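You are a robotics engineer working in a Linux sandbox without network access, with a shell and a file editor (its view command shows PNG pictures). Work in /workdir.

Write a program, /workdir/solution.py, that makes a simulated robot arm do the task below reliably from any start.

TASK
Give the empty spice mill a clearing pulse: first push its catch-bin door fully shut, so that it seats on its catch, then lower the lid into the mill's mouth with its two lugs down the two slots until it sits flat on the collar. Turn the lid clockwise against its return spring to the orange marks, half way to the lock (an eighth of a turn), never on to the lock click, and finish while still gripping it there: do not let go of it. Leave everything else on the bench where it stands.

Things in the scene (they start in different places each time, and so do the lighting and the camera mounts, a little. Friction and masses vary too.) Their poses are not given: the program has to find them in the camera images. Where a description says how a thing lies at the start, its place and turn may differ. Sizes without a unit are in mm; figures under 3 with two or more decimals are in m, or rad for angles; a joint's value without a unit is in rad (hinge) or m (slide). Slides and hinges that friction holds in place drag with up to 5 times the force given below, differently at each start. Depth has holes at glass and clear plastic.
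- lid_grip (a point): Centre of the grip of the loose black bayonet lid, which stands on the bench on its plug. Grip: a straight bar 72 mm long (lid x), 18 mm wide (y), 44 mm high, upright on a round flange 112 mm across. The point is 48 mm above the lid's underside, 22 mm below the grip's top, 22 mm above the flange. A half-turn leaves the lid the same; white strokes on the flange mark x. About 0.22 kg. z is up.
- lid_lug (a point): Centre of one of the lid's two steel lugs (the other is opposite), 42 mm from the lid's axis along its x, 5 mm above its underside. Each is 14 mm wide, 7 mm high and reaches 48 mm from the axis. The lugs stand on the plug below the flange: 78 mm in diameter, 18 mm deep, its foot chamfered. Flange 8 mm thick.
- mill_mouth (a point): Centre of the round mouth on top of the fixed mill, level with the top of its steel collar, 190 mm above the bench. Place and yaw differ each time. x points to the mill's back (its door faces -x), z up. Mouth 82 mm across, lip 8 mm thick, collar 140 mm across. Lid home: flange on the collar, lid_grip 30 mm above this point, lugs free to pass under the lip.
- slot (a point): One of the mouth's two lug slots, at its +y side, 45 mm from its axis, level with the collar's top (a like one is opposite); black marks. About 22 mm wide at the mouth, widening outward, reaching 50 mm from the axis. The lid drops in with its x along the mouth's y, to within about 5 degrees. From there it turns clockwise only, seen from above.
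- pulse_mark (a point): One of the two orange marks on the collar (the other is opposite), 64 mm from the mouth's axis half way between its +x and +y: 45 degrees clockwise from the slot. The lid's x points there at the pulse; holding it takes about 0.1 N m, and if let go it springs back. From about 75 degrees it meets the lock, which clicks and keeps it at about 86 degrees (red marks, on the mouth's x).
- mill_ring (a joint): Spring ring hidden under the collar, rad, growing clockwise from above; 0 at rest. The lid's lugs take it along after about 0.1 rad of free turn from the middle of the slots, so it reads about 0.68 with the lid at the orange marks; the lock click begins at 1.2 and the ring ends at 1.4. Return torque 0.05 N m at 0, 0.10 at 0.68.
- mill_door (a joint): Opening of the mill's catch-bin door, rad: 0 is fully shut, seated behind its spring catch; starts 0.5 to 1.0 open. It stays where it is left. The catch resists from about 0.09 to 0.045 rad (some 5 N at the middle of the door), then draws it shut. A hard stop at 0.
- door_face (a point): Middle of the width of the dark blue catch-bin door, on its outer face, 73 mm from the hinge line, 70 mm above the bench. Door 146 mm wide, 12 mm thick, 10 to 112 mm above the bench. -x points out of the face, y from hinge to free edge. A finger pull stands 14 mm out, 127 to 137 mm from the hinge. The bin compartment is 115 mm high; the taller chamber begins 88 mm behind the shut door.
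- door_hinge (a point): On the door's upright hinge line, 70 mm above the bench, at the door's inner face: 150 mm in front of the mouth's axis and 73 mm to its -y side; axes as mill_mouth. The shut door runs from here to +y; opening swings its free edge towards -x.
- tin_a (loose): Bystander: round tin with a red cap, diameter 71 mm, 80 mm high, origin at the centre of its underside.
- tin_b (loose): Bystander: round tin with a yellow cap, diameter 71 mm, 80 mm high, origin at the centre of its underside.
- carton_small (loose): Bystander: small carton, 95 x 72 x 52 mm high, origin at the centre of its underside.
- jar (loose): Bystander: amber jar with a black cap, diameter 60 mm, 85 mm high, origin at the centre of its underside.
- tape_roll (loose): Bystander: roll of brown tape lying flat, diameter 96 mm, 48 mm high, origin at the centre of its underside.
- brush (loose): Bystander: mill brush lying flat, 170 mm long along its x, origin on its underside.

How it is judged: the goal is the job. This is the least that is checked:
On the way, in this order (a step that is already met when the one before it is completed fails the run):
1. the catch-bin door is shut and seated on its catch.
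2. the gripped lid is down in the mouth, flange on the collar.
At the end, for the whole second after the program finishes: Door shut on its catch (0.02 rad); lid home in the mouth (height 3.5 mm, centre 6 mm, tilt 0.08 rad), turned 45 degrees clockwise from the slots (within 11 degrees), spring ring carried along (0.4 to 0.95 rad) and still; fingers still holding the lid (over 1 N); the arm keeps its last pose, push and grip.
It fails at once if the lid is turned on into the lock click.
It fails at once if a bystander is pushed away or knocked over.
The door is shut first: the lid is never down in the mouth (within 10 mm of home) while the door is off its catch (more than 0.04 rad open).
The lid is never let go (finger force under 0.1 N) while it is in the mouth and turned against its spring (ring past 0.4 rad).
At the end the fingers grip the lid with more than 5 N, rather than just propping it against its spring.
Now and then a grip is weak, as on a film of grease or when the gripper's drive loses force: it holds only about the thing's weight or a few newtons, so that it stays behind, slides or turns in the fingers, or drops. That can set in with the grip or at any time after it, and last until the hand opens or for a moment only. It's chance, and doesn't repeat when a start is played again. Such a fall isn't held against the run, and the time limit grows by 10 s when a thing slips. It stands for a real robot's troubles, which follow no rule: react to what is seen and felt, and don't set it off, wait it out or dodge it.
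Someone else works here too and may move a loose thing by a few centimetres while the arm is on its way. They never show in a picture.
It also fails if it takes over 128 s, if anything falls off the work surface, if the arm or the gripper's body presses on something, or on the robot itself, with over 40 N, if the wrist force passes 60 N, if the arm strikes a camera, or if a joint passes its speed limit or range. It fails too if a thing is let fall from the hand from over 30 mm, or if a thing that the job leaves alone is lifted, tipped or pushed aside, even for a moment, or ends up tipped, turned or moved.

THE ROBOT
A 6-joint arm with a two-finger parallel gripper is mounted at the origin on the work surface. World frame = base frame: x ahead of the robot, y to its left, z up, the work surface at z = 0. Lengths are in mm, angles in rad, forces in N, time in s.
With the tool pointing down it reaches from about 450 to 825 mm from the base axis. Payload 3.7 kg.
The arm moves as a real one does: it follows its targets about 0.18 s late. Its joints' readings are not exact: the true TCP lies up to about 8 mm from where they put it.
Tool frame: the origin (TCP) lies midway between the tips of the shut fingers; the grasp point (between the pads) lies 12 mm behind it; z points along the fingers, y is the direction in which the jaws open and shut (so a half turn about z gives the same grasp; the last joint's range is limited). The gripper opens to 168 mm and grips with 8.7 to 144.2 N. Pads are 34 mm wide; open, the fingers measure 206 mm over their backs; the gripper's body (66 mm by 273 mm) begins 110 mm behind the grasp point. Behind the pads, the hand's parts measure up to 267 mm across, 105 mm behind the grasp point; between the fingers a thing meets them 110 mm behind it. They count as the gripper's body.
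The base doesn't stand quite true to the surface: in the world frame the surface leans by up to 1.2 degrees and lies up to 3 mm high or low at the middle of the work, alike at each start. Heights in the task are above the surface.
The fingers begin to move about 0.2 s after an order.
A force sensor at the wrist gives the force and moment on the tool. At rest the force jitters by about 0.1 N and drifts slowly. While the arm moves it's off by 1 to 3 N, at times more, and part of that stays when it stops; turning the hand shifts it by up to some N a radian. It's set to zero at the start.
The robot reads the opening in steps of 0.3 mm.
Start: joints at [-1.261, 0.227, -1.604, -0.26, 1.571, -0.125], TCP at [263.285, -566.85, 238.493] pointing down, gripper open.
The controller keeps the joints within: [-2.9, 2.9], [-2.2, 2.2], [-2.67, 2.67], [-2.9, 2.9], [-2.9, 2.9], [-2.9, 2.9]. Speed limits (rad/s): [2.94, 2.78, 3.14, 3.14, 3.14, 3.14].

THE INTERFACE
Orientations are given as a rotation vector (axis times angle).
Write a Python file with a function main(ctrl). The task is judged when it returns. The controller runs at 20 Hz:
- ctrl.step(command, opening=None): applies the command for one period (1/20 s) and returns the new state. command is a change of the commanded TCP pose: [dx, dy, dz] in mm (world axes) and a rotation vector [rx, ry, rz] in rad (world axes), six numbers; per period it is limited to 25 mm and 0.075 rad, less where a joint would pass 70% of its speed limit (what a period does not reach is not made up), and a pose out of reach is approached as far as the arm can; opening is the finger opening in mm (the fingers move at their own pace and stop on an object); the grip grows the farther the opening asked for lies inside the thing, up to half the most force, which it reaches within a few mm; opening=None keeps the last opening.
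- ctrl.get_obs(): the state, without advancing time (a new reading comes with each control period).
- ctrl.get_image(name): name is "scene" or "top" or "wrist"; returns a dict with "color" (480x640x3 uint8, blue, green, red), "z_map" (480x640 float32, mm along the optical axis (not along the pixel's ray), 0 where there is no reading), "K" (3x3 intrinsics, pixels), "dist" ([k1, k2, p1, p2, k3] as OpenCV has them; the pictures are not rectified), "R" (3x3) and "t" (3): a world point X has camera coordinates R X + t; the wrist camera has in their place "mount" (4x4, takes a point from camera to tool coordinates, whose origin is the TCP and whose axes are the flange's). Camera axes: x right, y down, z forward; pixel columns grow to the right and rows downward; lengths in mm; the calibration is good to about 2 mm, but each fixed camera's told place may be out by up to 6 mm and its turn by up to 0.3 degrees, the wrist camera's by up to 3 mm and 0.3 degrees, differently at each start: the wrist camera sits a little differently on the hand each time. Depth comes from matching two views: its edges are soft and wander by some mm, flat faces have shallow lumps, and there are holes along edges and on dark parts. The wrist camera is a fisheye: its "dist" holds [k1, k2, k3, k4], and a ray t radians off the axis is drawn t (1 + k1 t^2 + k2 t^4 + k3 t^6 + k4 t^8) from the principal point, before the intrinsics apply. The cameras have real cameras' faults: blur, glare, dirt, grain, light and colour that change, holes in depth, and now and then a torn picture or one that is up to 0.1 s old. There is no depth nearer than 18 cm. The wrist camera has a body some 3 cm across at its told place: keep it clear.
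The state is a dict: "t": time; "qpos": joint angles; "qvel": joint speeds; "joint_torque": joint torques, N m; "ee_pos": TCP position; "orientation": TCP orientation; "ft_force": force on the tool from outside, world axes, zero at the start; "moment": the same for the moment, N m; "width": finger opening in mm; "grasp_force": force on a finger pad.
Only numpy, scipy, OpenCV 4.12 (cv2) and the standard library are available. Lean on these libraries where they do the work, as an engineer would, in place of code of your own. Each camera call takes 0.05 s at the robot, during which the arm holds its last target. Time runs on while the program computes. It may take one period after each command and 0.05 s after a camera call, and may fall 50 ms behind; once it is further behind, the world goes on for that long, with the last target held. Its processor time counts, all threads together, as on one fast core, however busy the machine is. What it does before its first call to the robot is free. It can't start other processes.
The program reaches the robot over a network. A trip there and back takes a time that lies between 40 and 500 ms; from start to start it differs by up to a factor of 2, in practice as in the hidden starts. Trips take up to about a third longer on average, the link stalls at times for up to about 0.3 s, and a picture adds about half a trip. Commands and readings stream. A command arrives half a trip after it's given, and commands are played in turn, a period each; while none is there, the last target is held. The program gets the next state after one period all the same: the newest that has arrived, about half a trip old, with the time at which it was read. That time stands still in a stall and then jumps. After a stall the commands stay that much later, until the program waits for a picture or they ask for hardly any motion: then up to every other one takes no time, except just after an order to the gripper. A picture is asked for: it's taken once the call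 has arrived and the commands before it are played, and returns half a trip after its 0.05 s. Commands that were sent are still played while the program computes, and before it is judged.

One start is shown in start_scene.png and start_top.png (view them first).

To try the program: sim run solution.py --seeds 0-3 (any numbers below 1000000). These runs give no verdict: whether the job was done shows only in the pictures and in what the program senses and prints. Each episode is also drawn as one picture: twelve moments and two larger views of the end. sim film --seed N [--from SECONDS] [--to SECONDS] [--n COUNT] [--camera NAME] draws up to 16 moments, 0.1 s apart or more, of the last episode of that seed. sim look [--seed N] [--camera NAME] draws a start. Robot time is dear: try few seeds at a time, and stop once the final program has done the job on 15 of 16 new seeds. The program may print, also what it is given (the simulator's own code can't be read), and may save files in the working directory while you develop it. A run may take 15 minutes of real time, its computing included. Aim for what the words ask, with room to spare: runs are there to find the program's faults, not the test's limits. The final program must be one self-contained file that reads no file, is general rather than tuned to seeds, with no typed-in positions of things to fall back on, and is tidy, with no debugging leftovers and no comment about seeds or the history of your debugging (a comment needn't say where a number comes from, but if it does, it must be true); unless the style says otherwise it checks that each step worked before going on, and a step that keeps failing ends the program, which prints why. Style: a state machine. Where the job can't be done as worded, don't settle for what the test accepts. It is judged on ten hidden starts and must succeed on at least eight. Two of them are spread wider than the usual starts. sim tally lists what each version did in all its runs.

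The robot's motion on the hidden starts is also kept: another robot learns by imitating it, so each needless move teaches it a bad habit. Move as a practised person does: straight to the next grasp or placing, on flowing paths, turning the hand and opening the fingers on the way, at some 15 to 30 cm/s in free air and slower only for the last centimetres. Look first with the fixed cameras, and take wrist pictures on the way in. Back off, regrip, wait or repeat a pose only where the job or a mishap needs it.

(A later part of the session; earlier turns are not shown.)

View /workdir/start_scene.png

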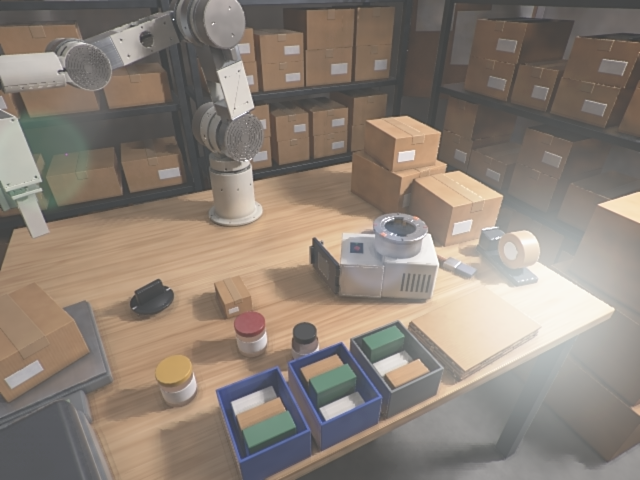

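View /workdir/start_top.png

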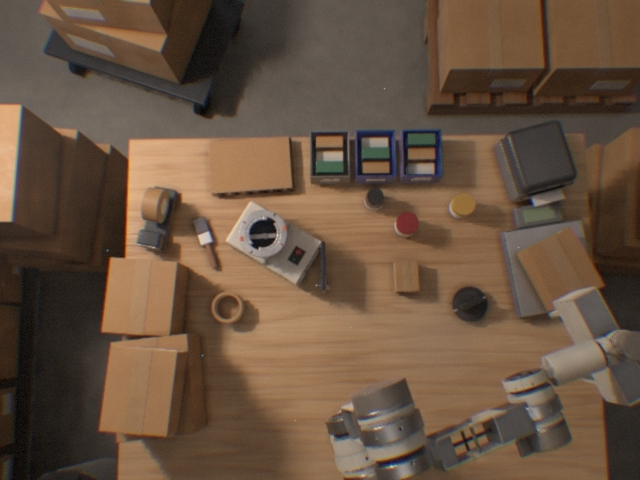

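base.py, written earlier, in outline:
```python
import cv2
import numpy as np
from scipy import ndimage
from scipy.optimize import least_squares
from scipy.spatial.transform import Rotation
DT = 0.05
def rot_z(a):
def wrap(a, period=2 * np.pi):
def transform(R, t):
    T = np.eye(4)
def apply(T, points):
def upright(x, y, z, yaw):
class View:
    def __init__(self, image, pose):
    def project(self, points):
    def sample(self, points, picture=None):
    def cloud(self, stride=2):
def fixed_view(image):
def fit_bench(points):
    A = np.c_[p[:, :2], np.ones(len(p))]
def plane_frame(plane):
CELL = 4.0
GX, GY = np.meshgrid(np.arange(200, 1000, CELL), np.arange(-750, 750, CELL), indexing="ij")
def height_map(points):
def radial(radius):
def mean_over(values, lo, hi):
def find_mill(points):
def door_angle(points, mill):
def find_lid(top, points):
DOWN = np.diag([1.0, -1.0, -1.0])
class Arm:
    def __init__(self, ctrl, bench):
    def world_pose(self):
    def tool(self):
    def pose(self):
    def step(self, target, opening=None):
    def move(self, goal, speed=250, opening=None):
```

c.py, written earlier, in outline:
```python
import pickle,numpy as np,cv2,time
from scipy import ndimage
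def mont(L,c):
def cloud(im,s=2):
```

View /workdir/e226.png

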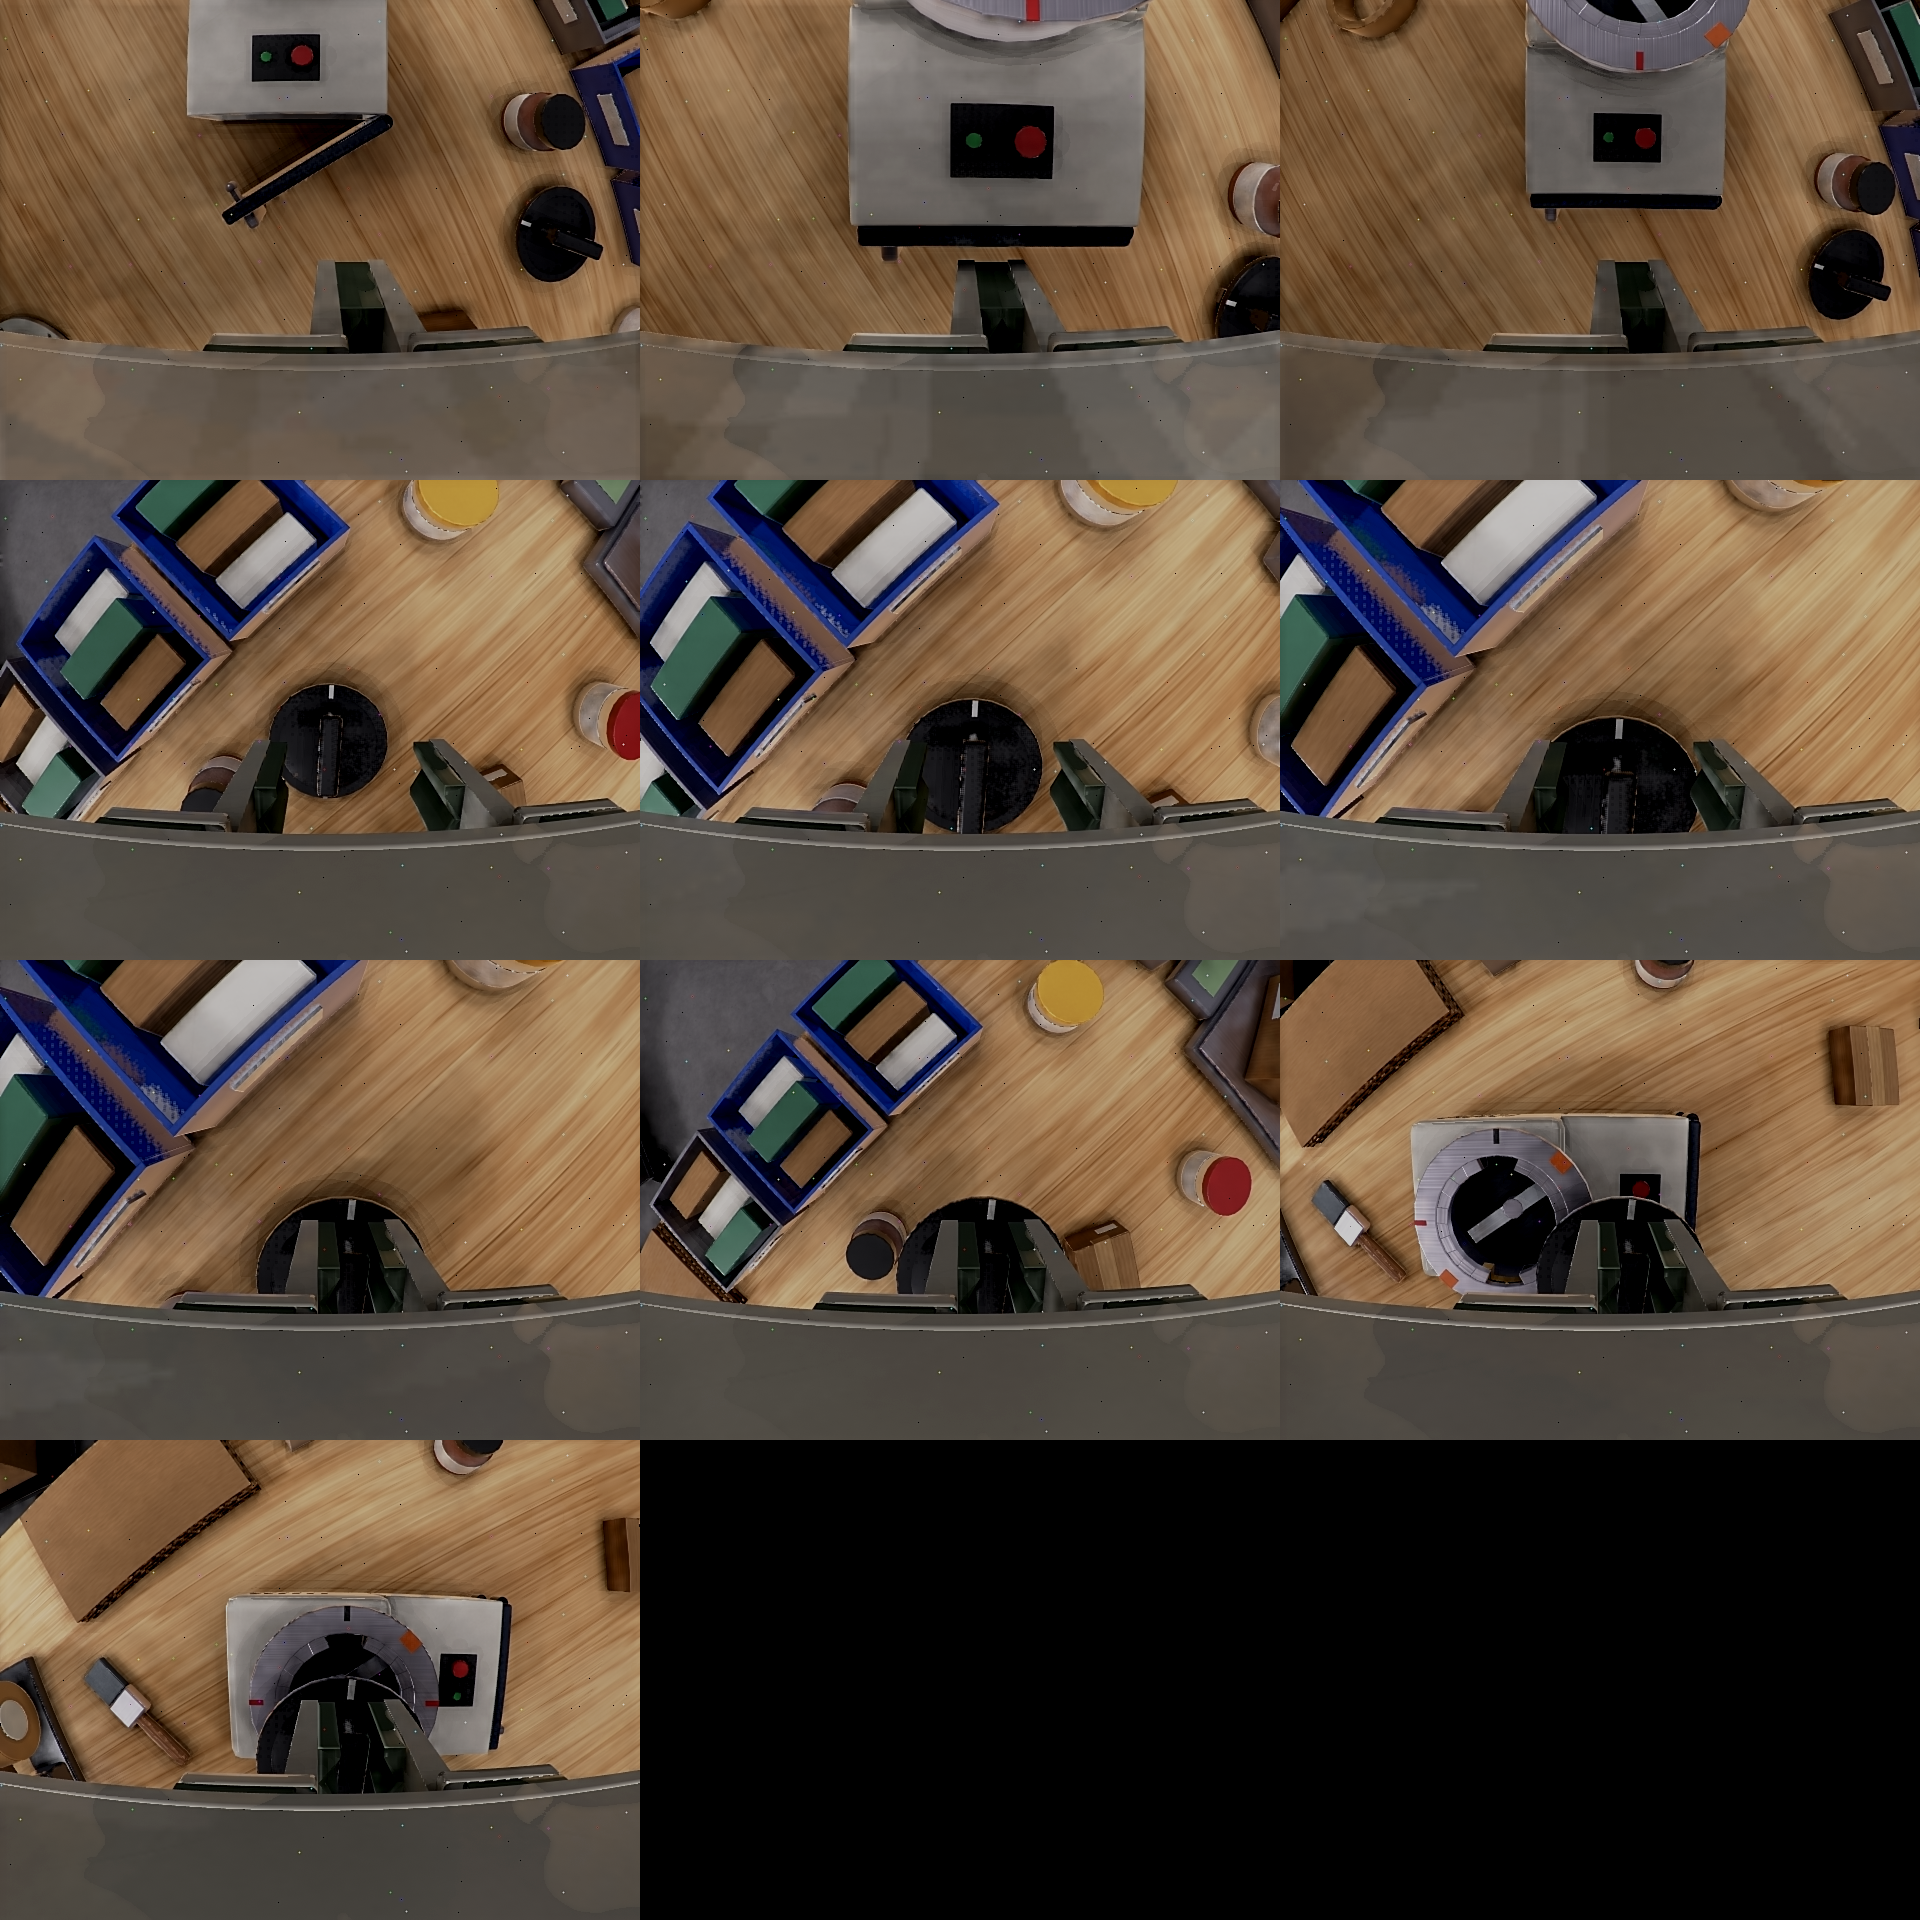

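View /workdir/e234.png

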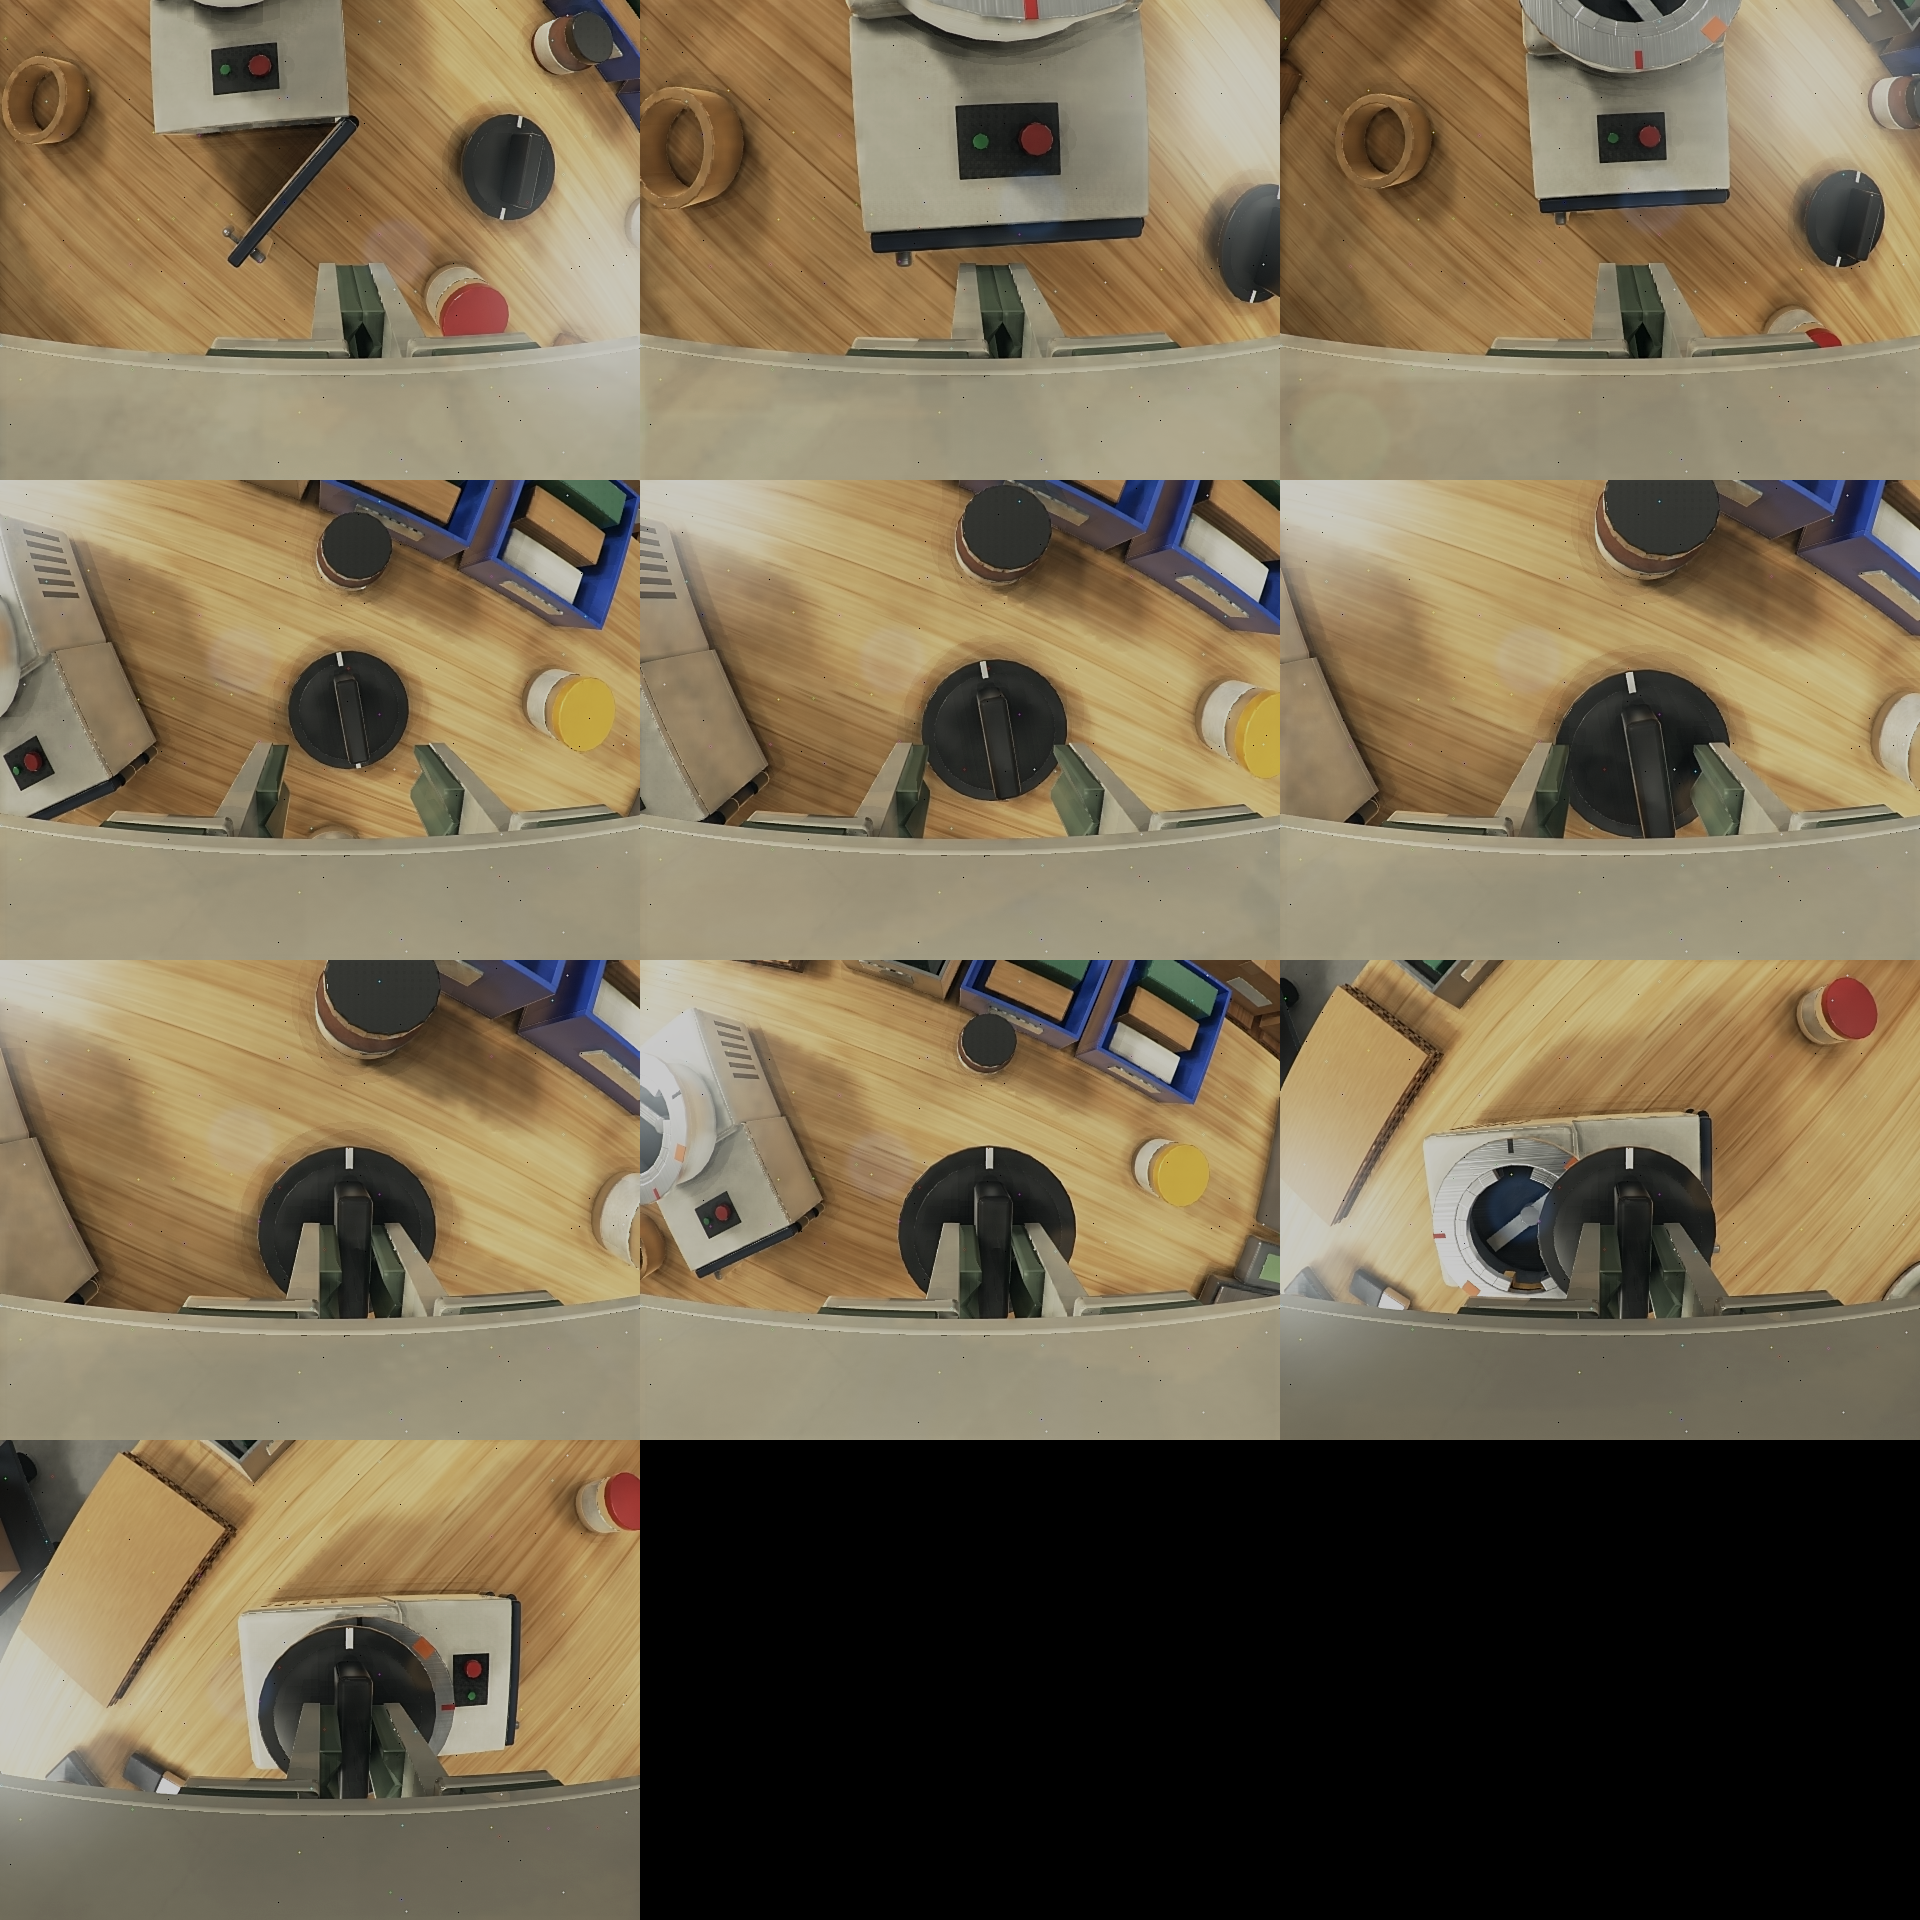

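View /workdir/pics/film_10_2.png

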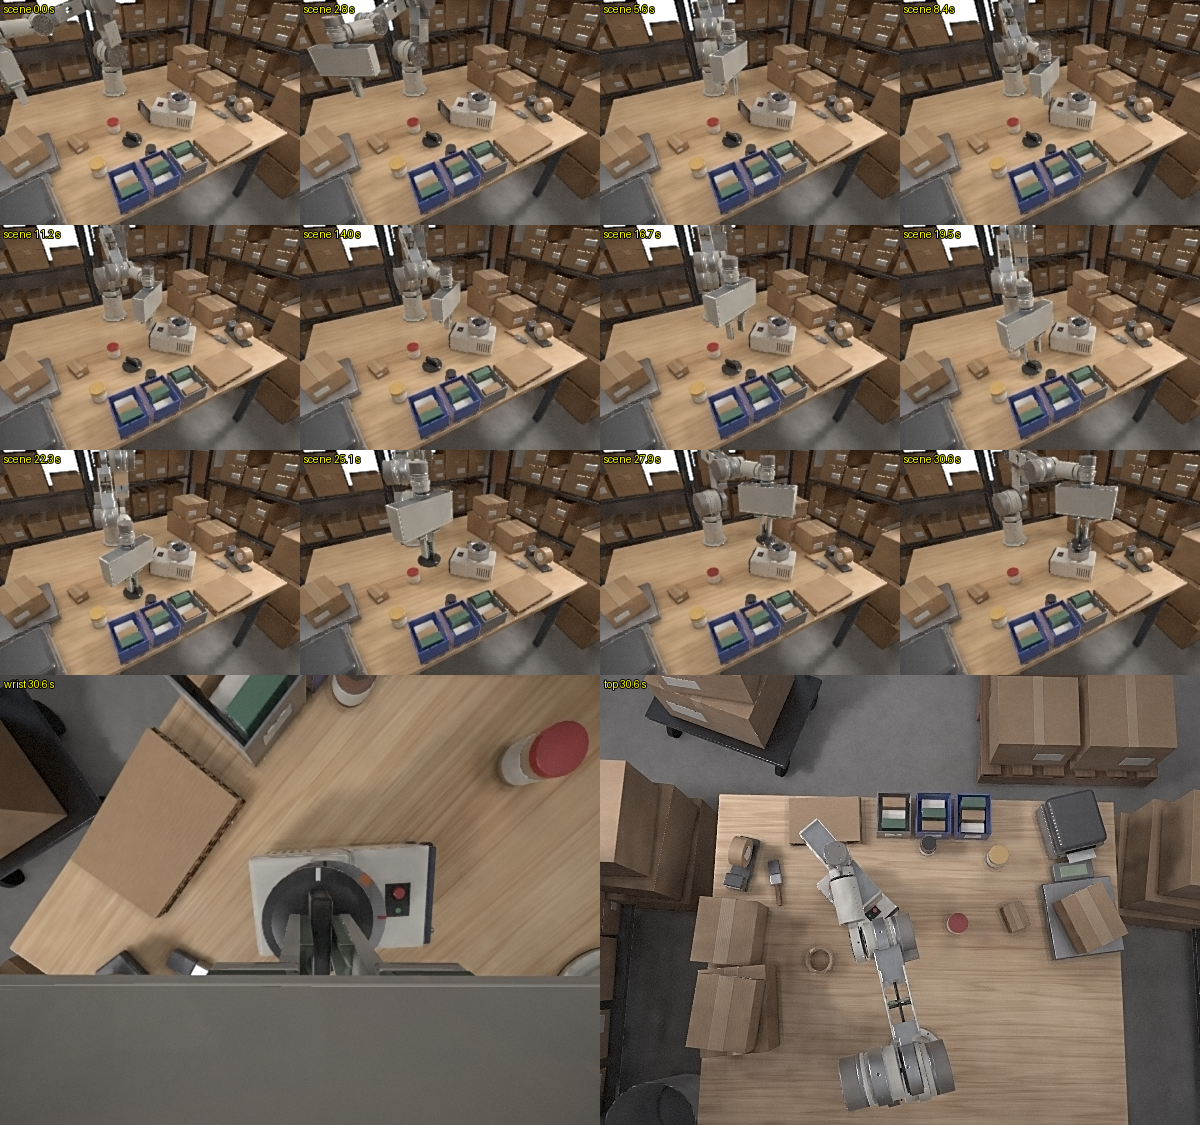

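```bash
cd /workdir; cat > t3.py <<'E'
from base import *
from c import mont
import pickle
np.set_printoptions(precision=2,suppress=True,linewidth=200)
L=[]
for f in('e226','e234'):
    r=pickle.load(open(f'data/{f}.pkl','rb'))
    S={n:(View(im,T@im['mount']),T) for n,im,T in r['shots']}
    for n in('side','over'):
        v=S[n][0]
        L.append(cv2.resize(v.color[130:370,120:440],None,fx=3,fy=3,interpolation=cv2.INTER_CUBIC))
    for n in('door','shut_up','side','over'):
        p=apply(np.linalg.inv(upright(*r['mill'])),S[n][0].cloud(1))
        def z(m): return np.median(p[m,2]).round(1) if m.sum()>30 else None
        rr=np.hypot(p[:,0],p[:,1])
        print(f,n,'bench',fit_bench(p+(500,0,0)).round(4),z(abs(p[:,2])<15),'bin',z((p[:,0]>-140)&(p[:,0]<-85)&(abs(p[:,1])<60)&(p[:,2]<150)),'ch',z((p[:,0]>0)&(rr>80)&(p[:,2]>110)&(p[:,2]<150)),'collar',z((rr<70)&(abs(p[:,2]-190)<12)))
    for n in('lid170','lid100','grip','lift'):
        p=apply(np.linalg.inv(S[n][1]),S[n][0].cloud(1));rr=np.hypot(p[:,0],p[:,1])
        m=(rr<60)&(abs(p[:,1])>15)&(p[:,0]>20)
        print(n,S[n][1][2,3].round(1),m.sum(),np.percentile(p[m,2],[10,30,50,70,90]))
cv2.imwrite('a.png',mont(L,2))
E
python3 t3.py
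```

View /workdir/a.png

```text
e226 door bench [ 0.    0.02 -4.59] -2.9 bin 111.4 ch None collar None
e226 shut_up bench [-0.    0.02 -4.21] -1.4 bin 111.0 ch None collar 185.3
e226 side bench [ 0.    0.02 -5.12] -6.5 bin 109.7 ch 123.1 collar 184.3
e226 over bench [-0.    0.02 -4.51] -6.6 bin 110.4 ch 123.0 collar 183.9
lid170 170.6 2320 [176.94 177.65 178.1  178.54 179.23]
lid100 100.8 3263 [107.64 108.24 108.65 109.06 109.62]
grip 42.2 4772 [48.86 49.4  49.79 50.18 50.74]
lift 260.0 1588 [266.54 267.38 267.97 268.55 269.34]
e234 door bench [-0.01  0.01 -4.19] -6.2 bin 109.0 ch None collar None
e234 shut_up bench [-0.01  0.01 -3.72] -5.8 bin 108.7 ch None collar 182.7
e234 side bench [-0.01  0.01 -2.56] -7.3 bin 107.4 ch 118.4 collar 180.8
e234 over bench [-0.01  0.01 -1.31] -8.2 bin 109.0 ch 119.0 collar 182.9
lid170 170.6 2464 [150.18 151.84 152.91 171.69 178.41]
lid100 101.0 3562 [ 80.36  81.71  82.63 105.21 108.15]
grip 42.2 5255 [20.72 22.16 22.91 23.97 48.9 ]
lift 259.9 5312 [ 20.45  22.08  22.9   23.98 267.09]
```

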